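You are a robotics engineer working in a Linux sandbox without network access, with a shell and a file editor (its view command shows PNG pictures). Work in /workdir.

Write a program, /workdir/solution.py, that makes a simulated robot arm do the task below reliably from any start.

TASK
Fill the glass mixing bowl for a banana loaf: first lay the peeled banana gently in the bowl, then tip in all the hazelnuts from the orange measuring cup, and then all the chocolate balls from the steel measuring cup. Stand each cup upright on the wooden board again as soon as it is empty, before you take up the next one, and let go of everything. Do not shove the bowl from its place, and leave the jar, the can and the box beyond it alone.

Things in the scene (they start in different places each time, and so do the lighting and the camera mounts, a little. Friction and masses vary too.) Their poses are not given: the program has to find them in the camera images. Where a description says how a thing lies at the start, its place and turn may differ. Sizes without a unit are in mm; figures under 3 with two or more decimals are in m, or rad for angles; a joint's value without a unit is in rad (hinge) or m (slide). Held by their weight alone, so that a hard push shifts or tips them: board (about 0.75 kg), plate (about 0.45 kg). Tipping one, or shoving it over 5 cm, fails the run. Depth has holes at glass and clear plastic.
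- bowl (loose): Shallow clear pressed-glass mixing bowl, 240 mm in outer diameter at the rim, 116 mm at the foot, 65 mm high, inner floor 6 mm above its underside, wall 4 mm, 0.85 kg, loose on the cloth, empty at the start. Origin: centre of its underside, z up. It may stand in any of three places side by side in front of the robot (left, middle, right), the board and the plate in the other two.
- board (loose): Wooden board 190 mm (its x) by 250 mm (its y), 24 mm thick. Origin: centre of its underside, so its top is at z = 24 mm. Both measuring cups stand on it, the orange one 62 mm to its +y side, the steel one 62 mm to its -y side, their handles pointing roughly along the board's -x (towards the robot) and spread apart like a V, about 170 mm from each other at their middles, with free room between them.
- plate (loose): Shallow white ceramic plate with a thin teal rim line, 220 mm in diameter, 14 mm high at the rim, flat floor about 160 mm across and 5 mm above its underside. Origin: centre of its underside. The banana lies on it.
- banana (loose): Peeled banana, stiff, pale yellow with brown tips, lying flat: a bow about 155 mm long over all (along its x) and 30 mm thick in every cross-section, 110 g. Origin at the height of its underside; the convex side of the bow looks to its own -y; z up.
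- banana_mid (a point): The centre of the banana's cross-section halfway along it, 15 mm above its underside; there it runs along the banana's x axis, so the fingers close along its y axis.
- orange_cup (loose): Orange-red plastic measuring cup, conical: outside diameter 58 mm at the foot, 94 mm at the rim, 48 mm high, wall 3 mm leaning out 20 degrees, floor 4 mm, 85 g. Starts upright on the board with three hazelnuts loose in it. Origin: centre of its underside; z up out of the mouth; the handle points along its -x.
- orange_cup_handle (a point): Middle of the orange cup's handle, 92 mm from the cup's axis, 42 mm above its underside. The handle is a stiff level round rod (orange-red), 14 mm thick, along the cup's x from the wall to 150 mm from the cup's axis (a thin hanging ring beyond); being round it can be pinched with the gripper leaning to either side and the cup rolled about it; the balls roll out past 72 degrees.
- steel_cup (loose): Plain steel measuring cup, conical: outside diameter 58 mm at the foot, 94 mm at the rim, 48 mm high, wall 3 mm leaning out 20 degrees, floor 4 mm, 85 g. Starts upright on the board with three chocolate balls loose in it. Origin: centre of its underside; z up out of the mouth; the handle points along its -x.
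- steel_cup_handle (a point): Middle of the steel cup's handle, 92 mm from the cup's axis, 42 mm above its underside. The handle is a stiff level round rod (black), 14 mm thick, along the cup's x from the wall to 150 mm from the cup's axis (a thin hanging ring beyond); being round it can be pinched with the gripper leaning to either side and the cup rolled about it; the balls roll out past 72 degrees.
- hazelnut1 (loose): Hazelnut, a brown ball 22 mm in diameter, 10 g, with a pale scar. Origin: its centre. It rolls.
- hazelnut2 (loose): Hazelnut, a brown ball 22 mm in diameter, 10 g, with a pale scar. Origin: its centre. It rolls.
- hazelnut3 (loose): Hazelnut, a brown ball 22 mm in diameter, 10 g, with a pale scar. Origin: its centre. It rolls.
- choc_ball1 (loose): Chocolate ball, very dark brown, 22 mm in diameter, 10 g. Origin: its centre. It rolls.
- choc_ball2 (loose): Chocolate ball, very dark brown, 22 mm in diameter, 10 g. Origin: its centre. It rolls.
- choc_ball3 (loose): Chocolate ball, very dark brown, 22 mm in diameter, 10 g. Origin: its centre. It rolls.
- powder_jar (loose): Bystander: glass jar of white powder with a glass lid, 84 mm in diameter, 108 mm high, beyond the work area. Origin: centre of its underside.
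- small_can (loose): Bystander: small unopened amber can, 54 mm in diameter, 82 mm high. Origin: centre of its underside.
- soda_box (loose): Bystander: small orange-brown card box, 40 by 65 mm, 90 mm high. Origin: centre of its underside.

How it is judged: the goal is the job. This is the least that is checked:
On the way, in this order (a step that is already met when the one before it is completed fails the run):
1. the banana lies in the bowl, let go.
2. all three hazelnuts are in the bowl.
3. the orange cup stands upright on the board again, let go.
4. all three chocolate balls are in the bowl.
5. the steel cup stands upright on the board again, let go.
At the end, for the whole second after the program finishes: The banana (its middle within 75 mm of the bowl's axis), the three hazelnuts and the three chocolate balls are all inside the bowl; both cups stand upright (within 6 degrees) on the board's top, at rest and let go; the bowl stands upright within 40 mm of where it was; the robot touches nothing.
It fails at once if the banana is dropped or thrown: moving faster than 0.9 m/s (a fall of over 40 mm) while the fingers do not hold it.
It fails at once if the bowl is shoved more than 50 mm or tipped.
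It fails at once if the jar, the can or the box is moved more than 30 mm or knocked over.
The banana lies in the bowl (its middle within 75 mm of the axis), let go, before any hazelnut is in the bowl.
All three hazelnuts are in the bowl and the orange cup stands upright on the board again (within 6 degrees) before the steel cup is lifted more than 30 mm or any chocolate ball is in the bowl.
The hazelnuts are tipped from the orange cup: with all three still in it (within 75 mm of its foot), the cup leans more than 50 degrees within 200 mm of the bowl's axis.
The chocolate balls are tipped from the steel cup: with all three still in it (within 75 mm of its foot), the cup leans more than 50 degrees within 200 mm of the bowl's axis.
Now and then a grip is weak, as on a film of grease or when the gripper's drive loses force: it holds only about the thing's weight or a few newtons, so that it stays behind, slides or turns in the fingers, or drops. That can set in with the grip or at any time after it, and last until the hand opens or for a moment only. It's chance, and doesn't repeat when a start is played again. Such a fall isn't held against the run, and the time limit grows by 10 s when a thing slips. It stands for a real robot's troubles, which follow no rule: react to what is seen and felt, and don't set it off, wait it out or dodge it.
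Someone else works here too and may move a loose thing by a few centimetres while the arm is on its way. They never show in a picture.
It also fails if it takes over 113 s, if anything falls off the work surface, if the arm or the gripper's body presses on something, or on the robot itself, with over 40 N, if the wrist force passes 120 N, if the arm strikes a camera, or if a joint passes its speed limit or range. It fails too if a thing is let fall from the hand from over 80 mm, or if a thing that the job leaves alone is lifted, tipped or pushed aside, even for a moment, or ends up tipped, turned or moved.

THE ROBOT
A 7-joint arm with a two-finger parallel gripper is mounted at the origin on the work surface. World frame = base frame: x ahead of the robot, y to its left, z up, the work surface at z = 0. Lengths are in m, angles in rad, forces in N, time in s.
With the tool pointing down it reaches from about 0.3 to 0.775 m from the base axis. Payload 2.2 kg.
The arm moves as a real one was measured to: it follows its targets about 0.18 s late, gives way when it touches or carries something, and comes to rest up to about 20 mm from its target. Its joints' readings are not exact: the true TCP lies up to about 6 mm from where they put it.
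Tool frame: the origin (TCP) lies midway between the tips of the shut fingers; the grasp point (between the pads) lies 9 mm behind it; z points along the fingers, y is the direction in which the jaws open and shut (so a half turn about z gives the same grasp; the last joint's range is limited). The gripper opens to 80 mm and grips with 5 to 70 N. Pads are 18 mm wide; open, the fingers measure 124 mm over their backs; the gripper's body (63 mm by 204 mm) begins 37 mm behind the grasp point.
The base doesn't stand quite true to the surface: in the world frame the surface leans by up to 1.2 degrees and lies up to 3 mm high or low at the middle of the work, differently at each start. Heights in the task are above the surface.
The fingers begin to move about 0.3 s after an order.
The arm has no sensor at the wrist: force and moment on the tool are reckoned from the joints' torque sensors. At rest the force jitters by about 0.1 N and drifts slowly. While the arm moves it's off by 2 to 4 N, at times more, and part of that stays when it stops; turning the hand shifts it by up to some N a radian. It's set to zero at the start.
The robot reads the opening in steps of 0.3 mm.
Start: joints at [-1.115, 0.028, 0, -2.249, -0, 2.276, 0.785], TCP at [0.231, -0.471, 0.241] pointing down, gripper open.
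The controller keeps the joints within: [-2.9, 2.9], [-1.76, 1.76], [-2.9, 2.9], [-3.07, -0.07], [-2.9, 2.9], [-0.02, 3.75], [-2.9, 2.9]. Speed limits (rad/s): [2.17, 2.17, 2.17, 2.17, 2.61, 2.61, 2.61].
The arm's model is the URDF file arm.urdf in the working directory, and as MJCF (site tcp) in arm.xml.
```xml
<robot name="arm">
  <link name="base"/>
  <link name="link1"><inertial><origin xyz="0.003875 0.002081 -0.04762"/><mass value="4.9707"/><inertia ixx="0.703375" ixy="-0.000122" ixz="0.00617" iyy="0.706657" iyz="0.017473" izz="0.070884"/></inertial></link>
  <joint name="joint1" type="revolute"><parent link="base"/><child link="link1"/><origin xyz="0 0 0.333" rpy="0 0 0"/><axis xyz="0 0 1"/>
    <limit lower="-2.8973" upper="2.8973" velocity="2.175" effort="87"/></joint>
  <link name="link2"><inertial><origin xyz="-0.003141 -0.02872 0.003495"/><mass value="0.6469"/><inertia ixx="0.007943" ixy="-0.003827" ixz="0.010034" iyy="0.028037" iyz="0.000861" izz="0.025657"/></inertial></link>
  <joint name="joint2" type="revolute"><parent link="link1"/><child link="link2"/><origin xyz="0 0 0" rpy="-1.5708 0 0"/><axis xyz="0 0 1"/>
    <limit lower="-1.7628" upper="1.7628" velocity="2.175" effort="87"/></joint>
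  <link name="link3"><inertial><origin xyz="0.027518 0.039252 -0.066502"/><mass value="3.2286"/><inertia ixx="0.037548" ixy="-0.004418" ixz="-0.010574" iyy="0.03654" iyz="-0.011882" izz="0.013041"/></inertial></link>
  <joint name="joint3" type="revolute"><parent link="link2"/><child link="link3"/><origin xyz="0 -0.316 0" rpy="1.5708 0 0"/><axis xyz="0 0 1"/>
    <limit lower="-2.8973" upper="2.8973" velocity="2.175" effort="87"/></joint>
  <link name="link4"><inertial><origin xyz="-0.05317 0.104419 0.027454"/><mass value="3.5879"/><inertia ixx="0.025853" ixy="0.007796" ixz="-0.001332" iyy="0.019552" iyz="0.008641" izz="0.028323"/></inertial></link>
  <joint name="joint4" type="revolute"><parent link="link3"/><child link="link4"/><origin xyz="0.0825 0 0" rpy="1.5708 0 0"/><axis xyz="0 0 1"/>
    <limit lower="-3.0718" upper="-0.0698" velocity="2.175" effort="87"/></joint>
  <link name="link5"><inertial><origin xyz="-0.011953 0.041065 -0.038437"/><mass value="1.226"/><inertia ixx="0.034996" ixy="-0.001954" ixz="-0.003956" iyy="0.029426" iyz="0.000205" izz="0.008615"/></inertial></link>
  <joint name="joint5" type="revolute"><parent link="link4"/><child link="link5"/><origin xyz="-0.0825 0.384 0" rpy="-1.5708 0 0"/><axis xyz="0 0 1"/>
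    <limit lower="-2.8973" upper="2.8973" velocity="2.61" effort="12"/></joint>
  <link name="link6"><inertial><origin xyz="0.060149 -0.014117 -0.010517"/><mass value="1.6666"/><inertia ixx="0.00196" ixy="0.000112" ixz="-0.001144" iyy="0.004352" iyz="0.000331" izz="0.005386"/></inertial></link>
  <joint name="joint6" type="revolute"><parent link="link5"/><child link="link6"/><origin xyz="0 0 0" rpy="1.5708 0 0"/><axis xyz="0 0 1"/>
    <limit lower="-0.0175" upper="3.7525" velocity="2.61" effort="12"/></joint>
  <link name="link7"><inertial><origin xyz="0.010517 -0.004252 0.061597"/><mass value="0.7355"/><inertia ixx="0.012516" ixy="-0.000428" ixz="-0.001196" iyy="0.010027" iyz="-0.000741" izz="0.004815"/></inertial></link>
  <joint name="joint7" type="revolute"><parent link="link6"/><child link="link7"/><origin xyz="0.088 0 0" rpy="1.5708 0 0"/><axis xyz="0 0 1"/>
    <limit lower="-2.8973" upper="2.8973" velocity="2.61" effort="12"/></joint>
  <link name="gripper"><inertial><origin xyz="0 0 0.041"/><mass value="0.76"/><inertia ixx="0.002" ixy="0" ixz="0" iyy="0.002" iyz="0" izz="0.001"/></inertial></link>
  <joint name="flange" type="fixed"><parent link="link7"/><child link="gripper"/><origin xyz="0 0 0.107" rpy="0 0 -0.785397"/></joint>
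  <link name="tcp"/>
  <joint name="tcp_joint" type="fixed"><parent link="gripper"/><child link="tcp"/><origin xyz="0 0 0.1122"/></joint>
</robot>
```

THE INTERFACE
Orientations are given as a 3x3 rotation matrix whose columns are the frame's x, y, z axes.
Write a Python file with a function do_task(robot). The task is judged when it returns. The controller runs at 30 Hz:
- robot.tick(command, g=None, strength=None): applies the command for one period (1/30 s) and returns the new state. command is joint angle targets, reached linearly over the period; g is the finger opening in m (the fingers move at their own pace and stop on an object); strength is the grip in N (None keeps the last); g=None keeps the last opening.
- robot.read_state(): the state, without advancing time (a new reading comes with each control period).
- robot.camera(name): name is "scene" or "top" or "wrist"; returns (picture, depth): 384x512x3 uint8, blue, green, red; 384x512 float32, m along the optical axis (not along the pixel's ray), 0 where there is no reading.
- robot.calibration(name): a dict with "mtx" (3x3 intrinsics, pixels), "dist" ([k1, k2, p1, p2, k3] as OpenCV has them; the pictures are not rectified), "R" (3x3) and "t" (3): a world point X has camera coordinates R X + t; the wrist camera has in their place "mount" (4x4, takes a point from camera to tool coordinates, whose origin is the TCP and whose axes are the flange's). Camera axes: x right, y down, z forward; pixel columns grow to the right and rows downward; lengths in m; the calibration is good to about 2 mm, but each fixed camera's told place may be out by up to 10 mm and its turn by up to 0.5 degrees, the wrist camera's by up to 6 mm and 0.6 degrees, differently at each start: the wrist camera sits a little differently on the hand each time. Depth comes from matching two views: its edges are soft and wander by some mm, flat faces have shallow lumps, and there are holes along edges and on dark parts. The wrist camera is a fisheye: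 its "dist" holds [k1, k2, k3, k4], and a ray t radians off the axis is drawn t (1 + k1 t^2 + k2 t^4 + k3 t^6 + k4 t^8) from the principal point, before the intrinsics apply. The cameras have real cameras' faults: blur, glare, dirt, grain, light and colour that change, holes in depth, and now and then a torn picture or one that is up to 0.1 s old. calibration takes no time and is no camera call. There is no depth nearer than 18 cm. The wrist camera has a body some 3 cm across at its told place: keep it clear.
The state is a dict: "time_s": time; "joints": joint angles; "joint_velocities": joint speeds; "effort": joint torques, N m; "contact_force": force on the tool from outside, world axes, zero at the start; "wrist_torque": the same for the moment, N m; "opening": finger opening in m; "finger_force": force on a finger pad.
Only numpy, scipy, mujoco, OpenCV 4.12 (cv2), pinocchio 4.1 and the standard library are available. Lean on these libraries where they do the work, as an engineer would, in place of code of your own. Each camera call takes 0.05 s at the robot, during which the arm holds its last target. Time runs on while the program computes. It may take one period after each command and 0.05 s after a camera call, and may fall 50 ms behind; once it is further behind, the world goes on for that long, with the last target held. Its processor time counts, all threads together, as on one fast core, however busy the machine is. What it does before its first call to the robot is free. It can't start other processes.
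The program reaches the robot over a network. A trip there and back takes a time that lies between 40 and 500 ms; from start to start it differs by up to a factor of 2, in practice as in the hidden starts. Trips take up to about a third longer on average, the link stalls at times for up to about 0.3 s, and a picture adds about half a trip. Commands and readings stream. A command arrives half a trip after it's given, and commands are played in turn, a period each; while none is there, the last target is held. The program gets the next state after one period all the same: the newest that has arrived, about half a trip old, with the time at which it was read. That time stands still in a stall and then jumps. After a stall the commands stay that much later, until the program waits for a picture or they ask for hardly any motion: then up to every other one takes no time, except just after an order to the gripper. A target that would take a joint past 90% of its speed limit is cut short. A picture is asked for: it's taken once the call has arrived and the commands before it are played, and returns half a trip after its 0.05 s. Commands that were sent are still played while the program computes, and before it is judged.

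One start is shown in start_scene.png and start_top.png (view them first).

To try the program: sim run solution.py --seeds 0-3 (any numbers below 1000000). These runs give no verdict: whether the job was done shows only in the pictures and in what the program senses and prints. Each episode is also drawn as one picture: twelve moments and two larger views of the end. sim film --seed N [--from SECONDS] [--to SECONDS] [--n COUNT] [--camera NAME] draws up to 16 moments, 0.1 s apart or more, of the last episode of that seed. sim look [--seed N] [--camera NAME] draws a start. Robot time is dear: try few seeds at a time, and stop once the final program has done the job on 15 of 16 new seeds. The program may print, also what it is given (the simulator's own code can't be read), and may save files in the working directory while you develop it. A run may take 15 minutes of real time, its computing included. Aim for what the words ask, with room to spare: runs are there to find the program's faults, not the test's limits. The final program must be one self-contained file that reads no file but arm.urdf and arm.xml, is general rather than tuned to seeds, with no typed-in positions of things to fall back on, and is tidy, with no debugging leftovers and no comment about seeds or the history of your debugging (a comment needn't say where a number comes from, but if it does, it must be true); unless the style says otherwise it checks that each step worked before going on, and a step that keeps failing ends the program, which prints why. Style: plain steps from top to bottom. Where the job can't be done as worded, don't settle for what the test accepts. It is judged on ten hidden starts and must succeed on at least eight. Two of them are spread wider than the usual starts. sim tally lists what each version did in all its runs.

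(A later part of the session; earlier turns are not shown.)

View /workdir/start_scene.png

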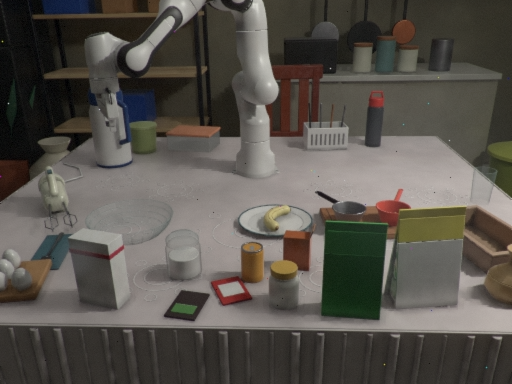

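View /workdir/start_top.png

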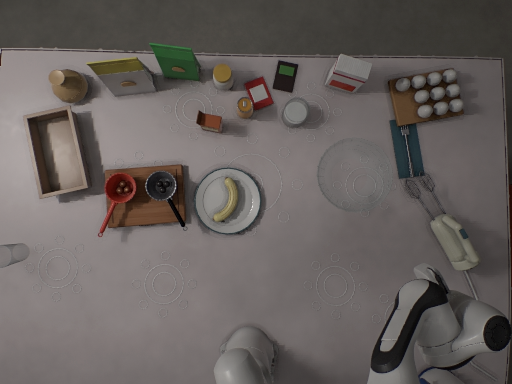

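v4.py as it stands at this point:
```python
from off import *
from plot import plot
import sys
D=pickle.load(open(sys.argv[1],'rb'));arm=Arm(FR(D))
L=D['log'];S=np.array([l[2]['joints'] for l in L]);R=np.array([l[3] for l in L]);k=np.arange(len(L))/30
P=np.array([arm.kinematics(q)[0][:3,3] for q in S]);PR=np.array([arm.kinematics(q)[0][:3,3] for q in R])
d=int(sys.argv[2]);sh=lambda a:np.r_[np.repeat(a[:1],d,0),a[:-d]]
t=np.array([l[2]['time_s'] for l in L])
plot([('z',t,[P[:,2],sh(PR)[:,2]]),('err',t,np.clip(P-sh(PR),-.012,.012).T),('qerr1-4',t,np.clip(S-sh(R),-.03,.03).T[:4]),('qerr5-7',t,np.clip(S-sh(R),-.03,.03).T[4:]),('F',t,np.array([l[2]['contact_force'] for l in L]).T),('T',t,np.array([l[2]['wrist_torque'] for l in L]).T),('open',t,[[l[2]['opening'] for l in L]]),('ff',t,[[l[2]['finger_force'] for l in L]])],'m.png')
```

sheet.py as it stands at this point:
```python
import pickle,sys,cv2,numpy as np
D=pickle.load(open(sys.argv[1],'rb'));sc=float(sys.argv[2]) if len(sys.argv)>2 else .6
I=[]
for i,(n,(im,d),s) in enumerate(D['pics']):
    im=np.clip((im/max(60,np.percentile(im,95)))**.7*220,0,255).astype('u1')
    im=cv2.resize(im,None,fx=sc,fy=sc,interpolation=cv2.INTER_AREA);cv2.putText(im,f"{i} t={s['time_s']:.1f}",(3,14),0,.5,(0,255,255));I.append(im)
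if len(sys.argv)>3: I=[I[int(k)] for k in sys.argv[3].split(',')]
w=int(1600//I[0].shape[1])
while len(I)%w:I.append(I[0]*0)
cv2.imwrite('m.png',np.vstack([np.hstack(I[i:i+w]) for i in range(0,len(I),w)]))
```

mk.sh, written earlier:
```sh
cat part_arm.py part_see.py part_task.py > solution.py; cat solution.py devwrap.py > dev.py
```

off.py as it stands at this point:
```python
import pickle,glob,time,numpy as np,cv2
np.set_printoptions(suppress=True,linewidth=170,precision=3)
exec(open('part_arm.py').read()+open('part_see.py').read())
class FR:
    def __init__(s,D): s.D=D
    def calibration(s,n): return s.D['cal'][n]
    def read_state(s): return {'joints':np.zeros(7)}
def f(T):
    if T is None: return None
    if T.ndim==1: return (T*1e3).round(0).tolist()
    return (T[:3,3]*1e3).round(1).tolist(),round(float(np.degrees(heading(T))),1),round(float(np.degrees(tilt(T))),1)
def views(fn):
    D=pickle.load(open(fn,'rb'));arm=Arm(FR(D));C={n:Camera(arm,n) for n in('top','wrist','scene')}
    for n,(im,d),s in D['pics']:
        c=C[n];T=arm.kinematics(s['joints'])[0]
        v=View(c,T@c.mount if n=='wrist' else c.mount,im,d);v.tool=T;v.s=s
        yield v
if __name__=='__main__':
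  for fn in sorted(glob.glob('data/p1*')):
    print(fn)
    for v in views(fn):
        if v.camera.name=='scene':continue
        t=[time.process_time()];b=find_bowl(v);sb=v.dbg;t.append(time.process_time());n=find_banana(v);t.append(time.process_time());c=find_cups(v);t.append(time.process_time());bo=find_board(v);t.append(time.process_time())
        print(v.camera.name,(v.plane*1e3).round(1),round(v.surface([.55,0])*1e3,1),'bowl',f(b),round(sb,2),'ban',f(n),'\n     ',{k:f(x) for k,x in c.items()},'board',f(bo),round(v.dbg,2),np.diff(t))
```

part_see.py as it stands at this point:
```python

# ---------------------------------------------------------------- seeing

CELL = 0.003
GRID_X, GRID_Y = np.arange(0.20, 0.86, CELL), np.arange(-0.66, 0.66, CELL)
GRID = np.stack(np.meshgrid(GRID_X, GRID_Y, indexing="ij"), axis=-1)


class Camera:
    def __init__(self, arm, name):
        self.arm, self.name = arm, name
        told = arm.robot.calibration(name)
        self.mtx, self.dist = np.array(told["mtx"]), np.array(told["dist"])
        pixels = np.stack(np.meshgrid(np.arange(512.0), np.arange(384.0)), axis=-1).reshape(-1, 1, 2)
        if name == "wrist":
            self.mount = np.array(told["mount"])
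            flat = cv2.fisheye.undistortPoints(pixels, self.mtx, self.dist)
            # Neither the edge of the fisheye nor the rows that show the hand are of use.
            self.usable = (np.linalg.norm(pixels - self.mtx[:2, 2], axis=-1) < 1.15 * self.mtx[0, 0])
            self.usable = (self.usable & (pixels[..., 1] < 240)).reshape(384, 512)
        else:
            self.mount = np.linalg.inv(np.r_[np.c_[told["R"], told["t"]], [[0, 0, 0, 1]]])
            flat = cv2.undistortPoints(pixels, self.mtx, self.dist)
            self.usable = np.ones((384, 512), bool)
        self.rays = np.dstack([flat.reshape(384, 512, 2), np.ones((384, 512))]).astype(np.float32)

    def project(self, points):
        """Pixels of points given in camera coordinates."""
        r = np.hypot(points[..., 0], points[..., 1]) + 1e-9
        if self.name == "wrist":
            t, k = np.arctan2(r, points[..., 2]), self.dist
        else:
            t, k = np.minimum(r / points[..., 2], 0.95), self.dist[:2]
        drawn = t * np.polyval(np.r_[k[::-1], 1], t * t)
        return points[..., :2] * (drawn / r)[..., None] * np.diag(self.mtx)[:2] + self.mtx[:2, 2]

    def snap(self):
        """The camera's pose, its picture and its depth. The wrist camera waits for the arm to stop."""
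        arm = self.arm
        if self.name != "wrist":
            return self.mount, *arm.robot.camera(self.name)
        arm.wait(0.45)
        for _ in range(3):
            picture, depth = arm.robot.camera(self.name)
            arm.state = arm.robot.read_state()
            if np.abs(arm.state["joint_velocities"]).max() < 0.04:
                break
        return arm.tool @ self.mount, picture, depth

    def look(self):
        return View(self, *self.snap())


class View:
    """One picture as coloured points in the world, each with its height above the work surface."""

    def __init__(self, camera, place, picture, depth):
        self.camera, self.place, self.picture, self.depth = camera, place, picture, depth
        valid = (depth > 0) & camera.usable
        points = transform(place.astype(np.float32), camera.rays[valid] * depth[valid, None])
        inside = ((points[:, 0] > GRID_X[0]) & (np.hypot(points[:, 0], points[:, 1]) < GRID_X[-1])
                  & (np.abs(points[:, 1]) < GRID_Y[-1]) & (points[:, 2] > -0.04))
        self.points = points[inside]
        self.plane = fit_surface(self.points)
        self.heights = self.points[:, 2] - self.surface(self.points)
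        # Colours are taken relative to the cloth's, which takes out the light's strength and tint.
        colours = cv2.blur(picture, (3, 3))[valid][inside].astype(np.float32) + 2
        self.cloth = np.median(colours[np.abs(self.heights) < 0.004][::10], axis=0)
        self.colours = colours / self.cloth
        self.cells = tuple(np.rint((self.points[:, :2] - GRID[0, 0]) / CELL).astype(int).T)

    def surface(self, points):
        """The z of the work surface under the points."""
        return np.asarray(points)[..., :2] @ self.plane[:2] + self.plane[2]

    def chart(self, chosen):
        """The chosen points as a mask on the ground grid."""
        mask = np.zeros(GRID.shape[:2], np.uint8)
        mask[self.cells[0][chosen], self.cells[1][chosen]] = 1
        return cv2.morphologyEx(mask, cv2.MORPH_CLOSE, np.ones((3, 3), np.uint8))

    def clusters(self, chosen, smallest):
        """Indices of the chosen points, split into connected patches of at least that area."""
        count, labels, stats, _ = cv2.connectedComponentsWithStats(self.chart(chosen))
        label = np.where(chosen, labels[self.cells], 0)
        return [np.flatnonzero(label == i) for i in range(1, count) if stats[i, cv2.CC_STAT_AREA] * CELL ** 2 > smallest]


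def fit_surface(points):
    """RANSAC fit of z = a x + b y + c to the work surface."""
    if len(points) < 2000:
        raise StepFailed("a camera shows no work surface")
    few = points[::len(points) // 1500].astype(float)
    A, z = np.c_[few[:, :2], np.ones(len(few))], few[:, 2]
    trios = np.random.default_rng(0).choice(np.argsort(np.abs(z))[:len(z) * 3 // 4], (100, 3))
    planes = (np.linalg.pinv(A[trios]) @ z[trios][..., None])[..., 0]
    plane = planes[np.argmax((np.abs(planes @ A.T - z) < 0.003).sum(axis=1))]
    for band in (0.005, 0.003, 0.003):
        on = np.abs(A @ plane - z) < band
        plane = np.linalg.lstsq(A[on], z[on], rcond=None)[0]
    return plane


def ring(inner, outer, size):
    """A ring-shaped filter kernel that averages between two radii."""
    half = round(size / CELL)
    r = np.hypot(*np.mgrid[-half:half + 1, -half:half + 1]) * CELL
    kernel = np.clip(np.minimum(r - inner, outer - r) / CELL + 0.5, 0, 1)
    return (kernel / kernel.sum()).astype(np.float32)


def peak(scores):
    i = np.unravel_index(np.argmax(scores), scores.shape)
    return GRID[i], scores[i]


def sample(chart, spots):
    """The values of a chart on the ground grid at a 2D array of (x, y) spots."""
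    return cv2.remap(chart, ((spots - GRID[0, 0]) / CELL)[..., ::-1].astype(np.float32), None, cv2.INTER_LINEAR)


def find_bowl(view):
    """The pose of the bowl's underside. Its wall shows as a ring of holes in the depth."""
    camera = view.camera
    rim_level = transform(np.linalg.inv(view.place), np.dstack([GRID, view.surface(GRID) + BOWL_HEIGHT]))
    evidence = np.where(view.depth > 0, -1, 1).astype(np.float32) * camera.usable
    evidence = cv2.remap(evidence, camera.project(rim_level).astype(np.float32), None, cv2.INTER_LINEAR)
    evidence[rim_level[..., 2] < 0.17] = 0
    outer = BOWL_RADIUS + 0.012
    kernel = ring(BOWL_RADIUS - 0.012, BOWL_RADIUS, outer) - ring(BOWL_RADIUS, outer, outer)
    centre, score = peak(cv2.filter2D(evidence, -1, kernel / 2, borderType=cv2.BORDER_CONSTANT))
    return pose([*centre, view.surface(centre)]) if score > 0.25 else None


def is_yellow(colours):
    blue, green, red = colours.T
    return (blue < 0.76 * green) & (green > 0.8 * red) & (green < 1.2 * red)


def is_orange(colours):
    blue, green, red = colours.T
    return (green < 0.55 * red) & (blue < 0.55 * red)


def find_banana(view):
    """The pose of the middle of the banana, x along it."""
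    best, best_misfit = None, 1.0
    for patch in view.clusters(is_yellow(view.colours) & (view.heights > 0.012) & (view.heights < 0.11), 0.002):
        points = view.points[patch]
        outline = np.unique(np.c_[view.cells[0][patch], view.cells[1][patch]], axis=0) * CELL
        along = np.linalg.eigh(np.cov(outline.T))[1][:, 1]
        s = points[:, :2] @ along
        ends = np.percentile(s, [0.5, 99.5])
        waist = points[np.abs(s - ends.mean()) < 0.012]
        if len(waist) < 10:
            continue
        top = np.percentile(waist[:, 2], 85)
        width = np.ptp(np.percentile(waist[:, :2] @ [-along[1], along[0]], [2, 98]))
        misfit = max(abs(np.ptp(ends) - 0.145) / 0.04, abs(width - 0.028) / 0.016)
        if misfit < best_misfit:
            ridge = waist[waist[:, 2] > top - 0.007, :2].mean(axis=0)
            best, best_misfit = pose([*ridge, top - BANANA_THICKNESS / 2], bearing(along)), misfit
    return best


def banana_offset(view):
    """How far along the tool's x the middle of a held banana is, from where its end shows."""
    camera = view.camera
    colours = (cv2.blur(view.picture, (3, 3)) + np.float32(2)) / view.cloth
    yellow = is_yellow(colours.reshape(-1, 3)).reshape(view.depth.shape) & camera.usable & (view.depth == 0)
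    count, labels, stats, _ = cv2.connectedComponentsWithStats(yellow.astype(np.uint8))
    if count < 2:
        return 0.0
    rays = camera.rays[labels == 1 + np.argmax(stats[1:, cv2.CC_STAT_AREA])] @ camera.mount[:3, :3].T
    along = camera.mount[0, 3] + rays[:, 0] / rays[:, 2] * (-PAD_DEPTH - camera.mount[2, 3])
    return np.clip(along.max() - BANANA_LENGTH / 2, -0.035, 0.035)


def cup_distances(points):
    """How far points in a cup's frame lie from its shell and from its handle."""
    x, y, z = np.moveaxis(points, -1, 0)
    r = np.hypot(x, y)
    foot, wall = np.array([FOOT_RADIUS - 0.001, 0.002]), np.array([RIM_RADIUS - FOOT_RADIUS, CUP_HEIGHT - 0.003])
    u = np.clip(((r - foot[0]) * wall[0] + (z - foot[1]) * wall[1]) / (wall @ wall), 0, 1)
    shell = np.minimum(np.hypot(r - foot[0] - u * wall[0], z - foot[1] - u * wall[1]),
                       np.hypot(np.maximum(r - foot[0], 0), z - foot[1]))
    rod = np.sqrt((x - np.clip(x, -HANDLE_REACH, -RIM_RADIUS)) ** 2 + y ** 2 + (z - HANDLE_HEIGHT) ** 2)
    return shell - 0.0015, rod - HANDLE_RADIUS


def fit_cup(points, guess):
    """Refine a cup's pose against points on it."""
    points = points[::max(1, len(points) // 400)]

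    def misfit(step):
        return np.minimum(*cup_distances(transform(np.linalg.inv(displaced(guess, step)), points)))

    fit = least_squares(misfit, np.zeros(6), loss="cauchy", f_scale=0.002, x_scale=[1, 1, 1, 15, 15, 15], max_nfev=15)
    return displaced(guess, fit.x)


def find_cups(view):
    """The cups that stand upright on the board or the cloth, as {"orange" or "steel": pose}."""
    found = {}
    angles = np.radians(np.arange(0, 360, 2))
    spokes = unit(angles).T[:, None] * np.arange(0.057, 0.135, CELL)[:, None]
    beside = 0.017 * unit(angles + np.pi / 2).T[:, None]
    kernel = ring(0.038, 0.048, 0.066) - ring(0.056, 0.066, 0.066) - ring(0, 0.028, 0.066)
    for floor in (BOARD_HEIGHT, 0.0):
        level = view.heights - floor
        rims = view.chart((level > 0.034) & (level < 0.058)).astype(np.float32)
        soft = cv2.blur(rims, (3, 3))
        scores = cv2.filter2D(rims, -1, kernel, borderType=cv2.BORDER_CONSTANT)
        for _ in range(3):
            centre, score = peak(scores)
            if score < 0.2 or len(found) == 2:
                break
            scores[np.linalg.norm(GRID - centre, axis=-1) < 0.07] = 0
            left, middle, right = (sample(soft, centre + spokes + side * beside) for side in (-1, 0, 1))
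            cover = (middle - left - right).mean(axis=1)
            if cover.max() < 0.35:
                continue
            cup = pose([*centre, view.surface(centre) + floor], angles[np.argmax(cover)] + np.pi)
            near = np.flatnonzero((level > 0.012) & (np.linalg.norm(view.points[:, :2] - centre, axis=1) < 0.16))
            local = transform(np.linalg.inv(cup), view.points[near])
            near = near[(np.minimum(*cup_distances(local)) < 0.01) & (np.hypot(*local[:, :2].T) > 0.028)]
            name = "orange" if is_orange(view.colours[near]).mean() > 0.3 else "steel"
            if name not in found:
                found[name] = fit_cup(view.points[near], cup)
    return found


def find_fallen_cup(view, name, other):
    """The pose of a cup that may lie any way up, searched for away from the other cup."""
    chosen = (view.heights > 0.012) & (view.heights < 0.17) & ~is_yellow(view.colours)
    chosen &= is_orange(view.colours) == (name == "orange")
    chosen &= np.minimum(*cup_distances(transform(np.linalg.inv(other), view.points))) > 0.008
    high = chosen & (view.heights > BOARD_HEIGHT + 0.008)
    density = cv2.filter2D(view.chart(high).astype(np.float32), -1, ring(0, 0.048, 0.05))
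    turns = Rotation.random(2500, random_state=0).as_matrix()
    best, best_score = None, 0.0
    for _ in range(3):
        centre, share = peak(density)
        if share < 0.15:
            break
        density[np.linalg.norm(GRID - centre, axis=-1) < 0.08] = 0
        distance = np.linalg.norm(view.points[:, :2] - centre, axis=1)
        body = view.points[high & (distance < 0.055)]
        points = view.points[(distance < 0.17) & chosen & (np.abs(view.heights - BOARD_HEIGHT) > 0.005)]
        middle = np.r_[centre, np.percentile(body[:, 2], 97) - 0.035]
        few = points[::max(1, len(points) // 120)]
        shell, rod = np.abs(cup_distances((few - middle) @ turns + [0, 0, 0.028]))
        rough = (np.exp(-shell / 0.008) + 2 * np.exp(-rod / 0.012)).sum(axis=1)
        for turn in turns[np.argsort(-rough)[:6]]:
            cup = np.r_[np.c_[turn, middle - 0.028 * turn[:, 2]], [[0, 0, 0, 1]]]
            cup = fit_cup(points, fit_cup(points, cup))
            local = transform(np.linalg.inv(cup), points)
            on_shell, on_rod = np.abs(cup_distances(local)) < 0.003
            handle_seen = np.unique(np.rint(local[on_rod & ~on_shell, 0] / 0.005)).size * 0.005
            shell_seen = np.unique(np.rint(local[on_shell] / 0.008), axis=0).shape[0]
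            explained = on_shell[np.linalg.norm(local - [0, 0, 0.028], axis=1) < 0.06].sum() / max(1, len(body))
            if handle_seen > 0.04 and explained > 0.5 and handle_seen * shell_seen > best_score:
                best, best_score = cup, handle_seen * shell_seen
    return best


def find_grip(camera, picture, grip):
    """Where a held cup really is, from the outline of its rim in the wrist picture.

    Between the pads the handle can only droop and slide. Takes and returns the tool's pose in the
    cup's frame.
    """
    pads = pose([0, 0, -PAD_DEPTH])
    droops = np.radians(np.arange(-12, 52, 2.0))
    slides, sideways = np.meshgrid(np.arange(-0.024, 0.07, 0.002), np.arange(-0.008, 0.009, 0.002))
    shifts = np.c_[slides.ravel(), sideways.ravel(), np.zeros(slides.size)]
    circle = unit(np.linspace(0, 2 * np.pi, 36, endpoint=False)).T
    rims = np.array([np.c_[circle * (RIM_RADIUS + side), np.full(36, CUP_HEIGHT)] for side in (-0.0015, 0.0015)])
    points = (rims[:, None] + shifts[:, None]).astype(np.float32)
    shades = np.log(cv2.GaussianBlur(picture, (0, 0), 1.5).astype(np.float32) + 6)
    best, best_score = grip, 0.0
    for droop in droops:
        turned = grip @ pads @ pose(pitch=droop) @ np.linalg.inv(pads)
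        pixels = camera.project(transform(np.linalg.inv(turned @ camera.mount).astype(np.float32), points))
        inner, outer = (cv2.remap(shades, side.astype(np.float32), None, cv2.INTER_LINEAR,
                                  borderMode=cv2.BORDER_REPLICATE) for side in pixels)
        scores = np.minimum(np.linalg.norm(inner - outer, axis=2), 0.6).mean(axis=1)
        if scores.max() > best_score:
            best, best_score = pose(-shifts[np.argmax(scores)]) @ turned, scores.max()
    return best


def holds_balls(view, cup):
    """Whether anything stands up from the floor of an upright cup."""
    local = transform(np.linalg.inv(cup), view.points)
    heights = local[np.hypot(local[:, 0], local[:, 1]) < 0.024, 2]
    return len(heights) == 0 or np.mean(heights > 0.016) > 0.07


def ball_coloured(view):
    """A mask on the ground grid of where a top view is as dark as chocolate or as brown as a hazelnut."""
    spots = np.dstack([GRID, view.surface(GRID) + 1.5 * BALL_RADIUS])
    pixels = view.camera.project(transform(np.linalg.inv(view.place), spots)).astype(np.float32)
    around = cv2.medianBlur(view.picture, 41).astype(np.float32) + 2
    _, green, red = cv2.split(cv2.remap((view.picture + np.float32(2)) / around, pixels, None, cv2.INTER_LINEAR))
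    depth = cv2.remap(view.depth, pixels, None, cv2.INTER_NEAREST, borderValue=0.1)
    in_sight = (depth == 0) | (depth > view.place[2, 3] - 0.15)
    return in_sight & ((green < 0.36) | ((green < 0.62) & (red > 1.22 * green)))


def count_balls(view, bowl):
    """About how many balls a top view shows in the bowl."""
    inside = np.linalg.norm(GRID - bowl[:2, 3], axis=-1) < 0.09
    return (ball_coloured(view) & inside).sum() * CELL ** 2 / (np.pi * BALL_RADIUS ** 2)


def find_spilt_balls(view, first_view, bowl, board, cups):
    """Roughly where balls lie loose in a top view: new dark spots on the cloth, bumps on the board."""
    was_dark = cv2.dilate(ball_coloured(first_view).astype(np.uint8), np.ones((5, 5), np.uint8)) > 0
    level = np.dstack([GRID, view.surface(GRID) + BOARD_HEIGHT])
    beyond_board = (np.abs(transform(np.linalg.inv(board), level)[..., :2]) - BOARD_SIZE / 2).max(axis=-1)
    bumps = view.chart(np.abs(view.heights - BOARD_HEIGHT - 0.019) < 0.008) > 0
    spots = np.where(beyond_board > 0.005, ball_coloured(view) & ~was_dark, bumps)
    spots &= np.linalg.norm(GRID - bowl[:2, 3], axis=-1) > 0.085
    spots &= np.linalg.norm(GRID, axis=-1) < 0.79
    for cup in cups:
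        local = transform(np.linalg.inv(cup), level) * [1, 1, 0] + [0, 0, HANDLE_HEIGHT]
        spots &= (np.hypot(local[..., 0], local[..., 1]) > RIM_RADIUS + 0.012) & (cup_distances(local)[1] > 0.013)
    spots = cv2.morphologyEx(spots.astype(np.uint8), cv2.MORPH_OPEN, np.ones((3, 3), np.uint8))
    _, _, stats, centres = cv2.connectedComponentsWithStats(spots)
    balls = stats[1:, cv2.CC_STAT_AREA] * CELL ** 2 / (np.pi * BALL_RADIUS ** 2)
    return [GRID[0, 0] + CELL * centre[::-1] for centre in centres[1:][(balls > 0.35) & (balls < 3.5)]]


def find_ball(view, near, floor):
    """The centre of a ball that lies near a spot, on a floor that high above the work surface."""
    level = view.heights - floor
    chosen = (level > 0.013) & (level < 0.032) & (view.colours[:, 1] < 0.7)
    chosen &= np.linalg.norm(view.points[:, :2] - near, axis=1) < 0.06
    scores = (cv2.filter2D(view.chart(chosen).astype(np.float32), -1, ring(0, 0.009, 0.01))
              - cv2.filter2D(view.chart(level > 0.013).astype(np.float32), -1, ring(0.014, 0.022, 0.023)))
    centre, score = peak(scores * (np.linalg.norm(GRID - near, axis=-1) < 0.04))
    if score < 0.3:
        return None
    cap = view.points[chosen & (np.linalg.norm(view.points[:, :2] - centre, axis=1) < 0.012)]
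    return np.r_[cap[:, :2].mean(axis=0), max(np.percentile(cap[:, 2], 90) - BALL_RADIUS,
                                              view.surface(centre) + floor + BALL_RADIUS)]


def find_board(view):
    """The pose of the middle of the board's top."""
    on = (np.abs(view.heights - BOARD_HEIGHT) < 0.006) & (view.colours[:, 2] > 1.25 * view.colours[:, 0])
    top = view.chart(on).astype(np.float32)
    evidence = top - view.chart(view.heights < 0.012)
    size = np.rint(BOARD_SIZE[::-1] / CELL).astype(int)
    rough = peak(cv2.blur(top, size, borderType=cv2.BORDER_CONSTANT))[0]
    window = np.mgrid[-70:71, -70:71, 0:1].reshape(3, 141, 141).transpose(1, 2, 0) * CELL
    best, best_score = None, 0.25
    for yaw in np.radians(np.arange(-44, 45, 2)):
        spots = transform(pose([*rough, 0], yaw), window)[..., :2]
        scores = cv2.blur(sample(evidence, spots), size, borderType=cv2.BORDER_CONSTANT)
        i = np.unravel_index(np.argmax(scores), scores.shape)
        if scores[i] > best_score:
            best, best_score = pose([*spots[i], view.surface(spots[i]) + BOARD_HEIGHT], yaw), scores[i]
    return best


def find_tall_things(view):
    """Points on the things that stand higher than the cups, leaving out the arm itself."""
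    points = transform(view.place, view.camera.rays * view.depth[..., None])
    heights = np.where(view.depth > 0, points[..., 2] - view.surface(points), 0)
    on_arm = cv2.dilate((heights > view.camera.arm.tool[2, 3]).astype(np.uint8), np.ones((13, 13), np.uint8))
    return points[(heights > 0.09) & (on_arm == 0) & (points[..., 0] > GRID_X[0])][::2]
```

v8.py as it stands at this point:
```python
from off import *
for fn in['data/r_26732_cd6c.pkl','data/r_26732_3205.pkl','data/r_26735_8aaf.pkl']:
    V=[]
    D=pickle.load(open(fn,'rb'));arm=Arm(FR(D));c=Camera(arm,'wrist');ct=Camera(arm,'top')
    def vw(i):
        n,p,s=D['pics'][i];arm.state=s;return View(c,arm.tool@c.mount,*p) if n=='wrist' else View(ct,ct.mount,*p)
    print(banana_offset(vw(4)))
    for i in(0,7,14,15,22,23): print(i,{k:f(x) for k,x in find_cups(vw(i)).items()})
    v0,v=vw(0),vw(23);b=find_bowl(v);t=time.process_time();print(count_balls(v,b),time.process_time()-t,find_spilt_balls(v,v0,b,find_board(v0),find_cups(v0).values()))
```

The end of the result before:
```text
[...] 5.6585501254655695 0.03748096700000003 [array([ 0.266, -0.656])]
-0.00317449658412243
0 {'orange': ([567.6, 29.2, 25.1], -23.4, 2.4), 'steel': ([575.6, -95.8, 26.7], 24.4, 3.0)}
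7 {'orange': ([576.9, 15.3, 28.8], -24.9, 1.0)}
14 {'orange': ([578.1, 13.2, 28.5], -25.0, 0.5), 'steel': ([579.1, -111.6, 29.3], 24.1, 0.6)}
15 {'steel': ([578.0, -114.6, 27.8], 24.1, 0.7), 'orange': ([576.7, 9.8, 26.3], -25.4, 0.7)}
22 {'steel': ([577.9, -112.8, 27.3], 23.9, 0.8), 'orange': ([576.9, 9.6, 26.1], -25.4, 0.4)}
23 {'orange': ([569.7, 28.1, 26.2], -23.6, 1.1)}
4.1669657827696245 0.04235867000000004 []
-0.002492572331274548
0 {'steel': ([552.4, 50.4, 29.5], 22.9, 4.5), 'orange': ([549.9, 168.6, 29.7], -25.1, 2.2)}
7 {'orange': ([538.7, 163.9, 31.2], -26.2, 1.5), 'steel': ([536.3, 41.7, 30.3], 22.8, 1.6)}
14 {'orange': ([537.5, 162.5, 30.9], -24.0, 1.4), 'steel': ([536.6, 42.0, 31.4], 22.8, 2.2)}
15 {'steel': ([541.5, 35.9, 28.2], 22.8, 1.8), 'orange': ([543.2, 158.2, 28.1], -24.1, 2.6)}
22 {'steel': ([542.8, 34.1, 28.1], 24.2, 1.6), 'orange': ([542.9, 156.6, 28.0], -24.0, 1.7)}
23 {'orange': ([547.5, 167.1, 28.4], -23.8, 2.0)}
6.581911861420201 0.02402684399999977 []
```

```bash
cd /workdir; python3 - <<'E'
s=open('part_see.py').read()
s=s.replace('''    """A mask on the ground grid of where a top view is as dark as chocolate or as brown as a hazelnut."""''','''    """Ground-grid masks of a top view: dark as chocolate or brown as a hazelnut, and hidden by something tall."""''')
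s=s.replace('''    in_sight = (depth == 0) | (depth > view.place[2, 3] - 0.15)
    return in_sight & ((green < 0.36) | ((green < 0.62) & (red > 1.22 * green)))''','''    hidden = (depth > 0) & (depth < view.place[2, 3] - 0.12)
    return ~hidden & ((green < 0.38) | ((green < 0.62) & (red > 1.22 * green))), hidden''')
s=s.replace("(ball_coloured(view) & inside)","(ball_coloured(view)[0] & inside)").replace("ball_coloured(view) & ~was_dark","ball_coloured(view)[0] & ~was_dark").replace("cv2.dilate(ball_coloured(first_view).astype(np.uint8), np.ones((5, 5), np.uint8)) > 0","cv2.dilate(np.any(ball_coloured(first_view), axis=0).astype(np.uint8), np.ones((7, 7), np.uint8)) > 0")
open('part_see.py','w').write(s)
E
cat > v9.py <<'E'
from off import *
D=pickle.load(open('data/r_26732_3205.pkl','rb'));arm=Arm(FR(D));c=Camera(arm,'wrist');out=[]
for i in(7,15):
    n,p,s=D['pics'][i];arm.state=s;v=View(c,arm.tool@c.mount,*p)
    h=cv2.applyColorMap(np.clip((p[1]-.15)/.25*255,0,255).astype('u1'),cv2.COLORMAP_JET);h[p[1]==0]=0
    l=v.heights-.024;r=v.chart((l>.034)&(l<.058))[60:188,150:278]*255
    out+=[h,cv2.cvtColor(cv2.resize(r[::-1,::-1],(384,384),interpolation=0),8)]
cv2.imwrite('m.png',np.hstack(out))
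E
python3 v9.py; sh mk.sh; sim run dev.py --seeds 4-7
```

View /workdir/m.png

```text
seed 4: ran (68.58 s, 0.78 s of it while the program computed)
  peaks (forces smoothed over 0.04 s; joint_speed as a share of its limit): {'wrist_N': 3.82, 'joint_speed': 0.63}
  printed:
    66.8 Done: the bowl is filled and both cups stand on the board.
    66.8 END 67.2 data/r_27264_18eb.pkl
    10.5 w:banana_offset -0.000 | 19.5 :choose_pinch ([-78, 0, 33] 0 180) | 24.3 :grip [ 2. -2.  0.] 2 | 26.7 :grip [-2.  0.  0.] -2 | 34.7 :grip [ 2. -2.  0.] 2 | 40.4 t:count_balls 2.817 | 43.2 :choose_pinch ([-78, 0, 33] 0 180) | 47.9 :grip [-3.  0.  0.] -4 | 50.8 :grip [-5.  0.  0.] -4 | 59.2 :grip [-3.  0.  0.] -4 | 64.8 t:count_balls 4.640
seed 5: ran (3.08 s, 0.42 s of it while the program computed)
  peaks (forces smoothed over 0.04 s; joint_speed as a share of its limit): {'wrist_N': 0.06, 'joint_speed': 0.0}
  printed:
    0.0 Stopped: the top camera does not show the bowl, the banana, the board and both cups.
    0.0 END 1.7 data/r_27182_c355.pkl
seed 6: ran (70.65 s, 1.27 s of it while the program computed)
  peaks (forces smoothed over 0.04 s; joint_speed as a share of its limit): {'wrist_N': 4.41, 'joint_speed': 0.63}
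  printed:
    68.5 Done: the bowl is filled and both cups stand on the board.
    68.5 END 69.2 data/r_27265_6709.pkl
    10.2 w:banana_offset -0.004 | 18.5 :choose_pinch ([-78, 0, 33] 0 180) | 23.6 :grip [-2.  0.  0.] 0 | 26.4 :grip [-2.  0.  0.] 0 | 34.9 :grip [-2.  0.  0.] 0 | 40.7 t:count_balls 4.001 | 43.9 :choose_pinch ([-78, 0, 33] 0 180) | 48.9 :grip [-0.  2.  0.] 0 | 51.4 :grip [-3.  4.  0.] -6 | 59.9 :grip [-0.  2.  0.] 0 | 65.7 t:count_balls 4.664
seed 7: ran (91.17 s, 2.27 s of it while the program computed)
  peaks (forces smoothed over 0.04 s; joint_speed as a share of its limit): {'wrist_N': 4.55, 'joint_speed': 0.63}
  printed:
    49.8 The cup is slipping in the fingers.
    60.1 There are still balls in the steel cup; trying again.
    89.2 Done: the bowl is filled and both cups stand on the board.
    89.2 END 89.7 data/r_27296_ef50.pkl
    9.8 w:banana_offset -0.003 | 18.7 :choose_pinch ([-78, 0, 33] 0 180) | 23.6 :grip [-0. -4.  0.] 2 | 26.9 :grip [-6. -4.  0.] -2 | 36.0 :grip [-0. -4.  0.] 2 | 41.8 t:count_balls 2.746 | 44.8 :choose_pinch ([-78, 0, 33] 0 180) | 49.8 :grip [-4.  0.  0.] -16 | 50.7 :grip [-4.  0.  0.] -16 | 63.5 :choose_pinch ([-78, 0, 33] 0 180) | 68.5 :grip [-5.  0.  0.] -4 | 71.8 :grip [-5.  2.  0.] -4 | 80.7 :grip [-2. -2.  0.] 2 | 86.5 t:count_balls 5.280
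seed 4 drawn, picture: /workdir/pics/film_17_4.png
seed 6 drawn, picture: /workdir/pics/film_17_6.png
seed 7 drawn, picture: /workdir/pics/film_17_7.png
4 run
```

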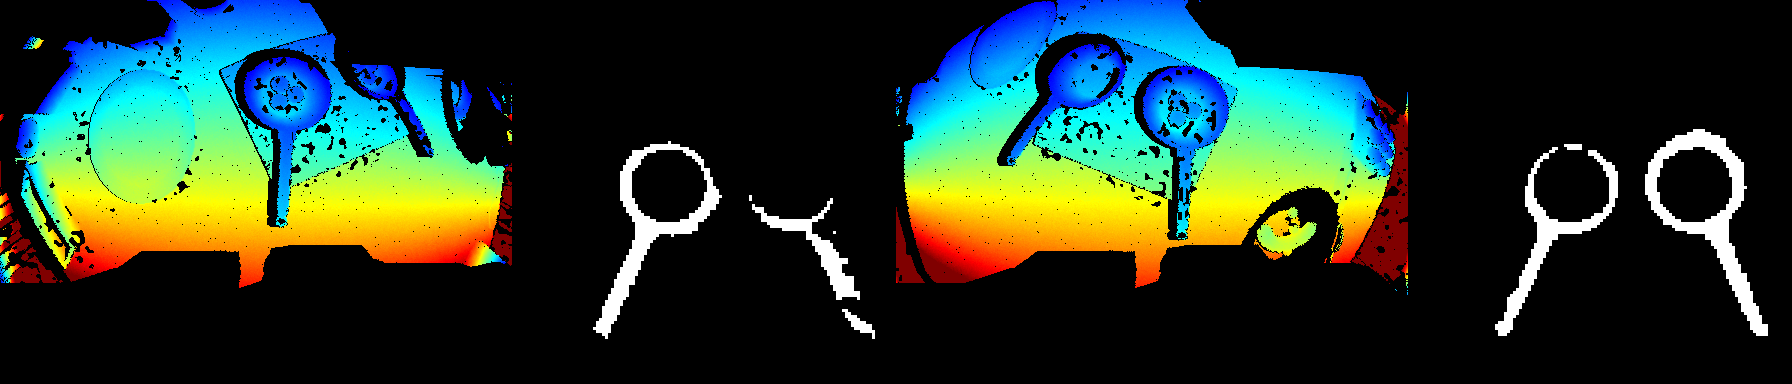

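```bash
cd /workdir; cat data/r_27182_c355.txt; cat data/r_27296_ef50.txt | tail -42; python3 v4.py data/r_27296_ef50.pkl 13; cp m.png m0.png; python3 sheet.py data/r_27296_ef50.pkl 0.62
```

View /workdir/m0.png

View /workdir/m.png

```text
0.0 t:bowl ([404, -357, -9] 0 0)
0.0 t:banana None
0.0 t:board ([467, 231, 25] 0 0)
0.0 t:cups steel([494, 171, 25] 30 5) orange([496, 288, 27] -34 3)
0.0 t:bowl ([404, -357, -11] 0 0)
0.0 t:banana None
0.0 t:board ([467, 231, 24] -2 0)
0.0 t:cups steel([495, 172, 27] 29 6) orange([496, 290, 27] -33 1)
0.0 t:bowl ([404, -357, -10] 0 0)
0.0 t:banana None
0.0 t:board ([470, 231, 25] 0 0)
0.0 t:cups orange([498, 290, 27] -34 2) steel([496, 168, 25] 29 3)
0.0 t:bowl ([404, -357, -9] 0 0)
0.0 t:banana None
0.0 t:board ([467, 231, 25] -2 0)
0.0 t:cups steel([497, 169, 26] 28 4) orange([497, 291, 26] -33 1)
>> Stopped: the top camera does not show the bowl, the banana, the board and both cups.
>> END 1.7 data/r_27182_c355.pkl
41.8 t:count_balls 2.746
44.8 w:cups steel([610, -342, 25] 22 1) orange([629, -222, 25] -34 1)
44.8 w:board ([591, -279, 24] -8 0)
44.8 :choose_pinch ([-78, 0, 33] 0 180)
49.8 :grip [-4.  0.  0.] -16
>> The cup is slipping in the fingers.
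49.8 :pour False
50.7 :grip [-4.  0.  0.] -16
56.3 :stand_cup False
57.9 w:cups steel([604, -344, 23] 21 1) orange([628, -222, 23] -34 1)
57.9 w:board ([591, -280, 22] -8 0)
57.9 w:holds_balls True
60.1 t:bowl ([608, 279, 6] 0 0)
60.1 t:board ([599, -276, 21] -6 0)
60.1 t:cups orange([637, -216, 26] -31 5) steel([615, -340, 23] 22 4)
60.1 t:spilt_balls []
>> There are still balls in the steel cup; trying again.
63.5 w:cups steel([605, -344, 25] 21 1) orange([629, -222, 25] -34 1)
63.5 w:board ([591, -279, 24] -8 0)
63.5 :choose_pinch ([-78, 0, 33] 0 180)
68.5 :grip [-5.  0.  0.] -4
68.5 :plan_pour 100
71.8 :grip [-5.  2.  0.] -4
71.8 t:bowl ([608, 279, 6] 0 0)
71.8 :plan_pour 100
75.4 t:bowl ([608, 279, 6] 0 0)
75.4 t:board ([596, -276, 22] -6 0)
75.4 t:cups orange([635, -216, 25] -32 4)
77.7 :pour True
80.7 :grip [-2. -2.  0.] 2
84.9 :stand_cup True
86.5 w:cups steel([618, -335, 25] 23 1) orange([628, -222, 25] -34 1)
86.5 w:board ([591, -280, 24] -8 0)
86.5 w:holds_balls False
86.5 t:bowl ([608, 279, 7] 0 0)
86.5 t:count_balls 5.280
89.2 t:bowl ([608, 279, 6] 0 0)
89.2 t:board ([599, -276, 22] -6 0)
89.2 t:cups orange([636, -215, 24] -31 4) steel([627, -327, 23] 25 4)
89.2 t:spilt_balls []
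>> Done: the bowl is filled and both cups stand on the board.
>> END 89.7 data/r_27296_ef50.pkl
```

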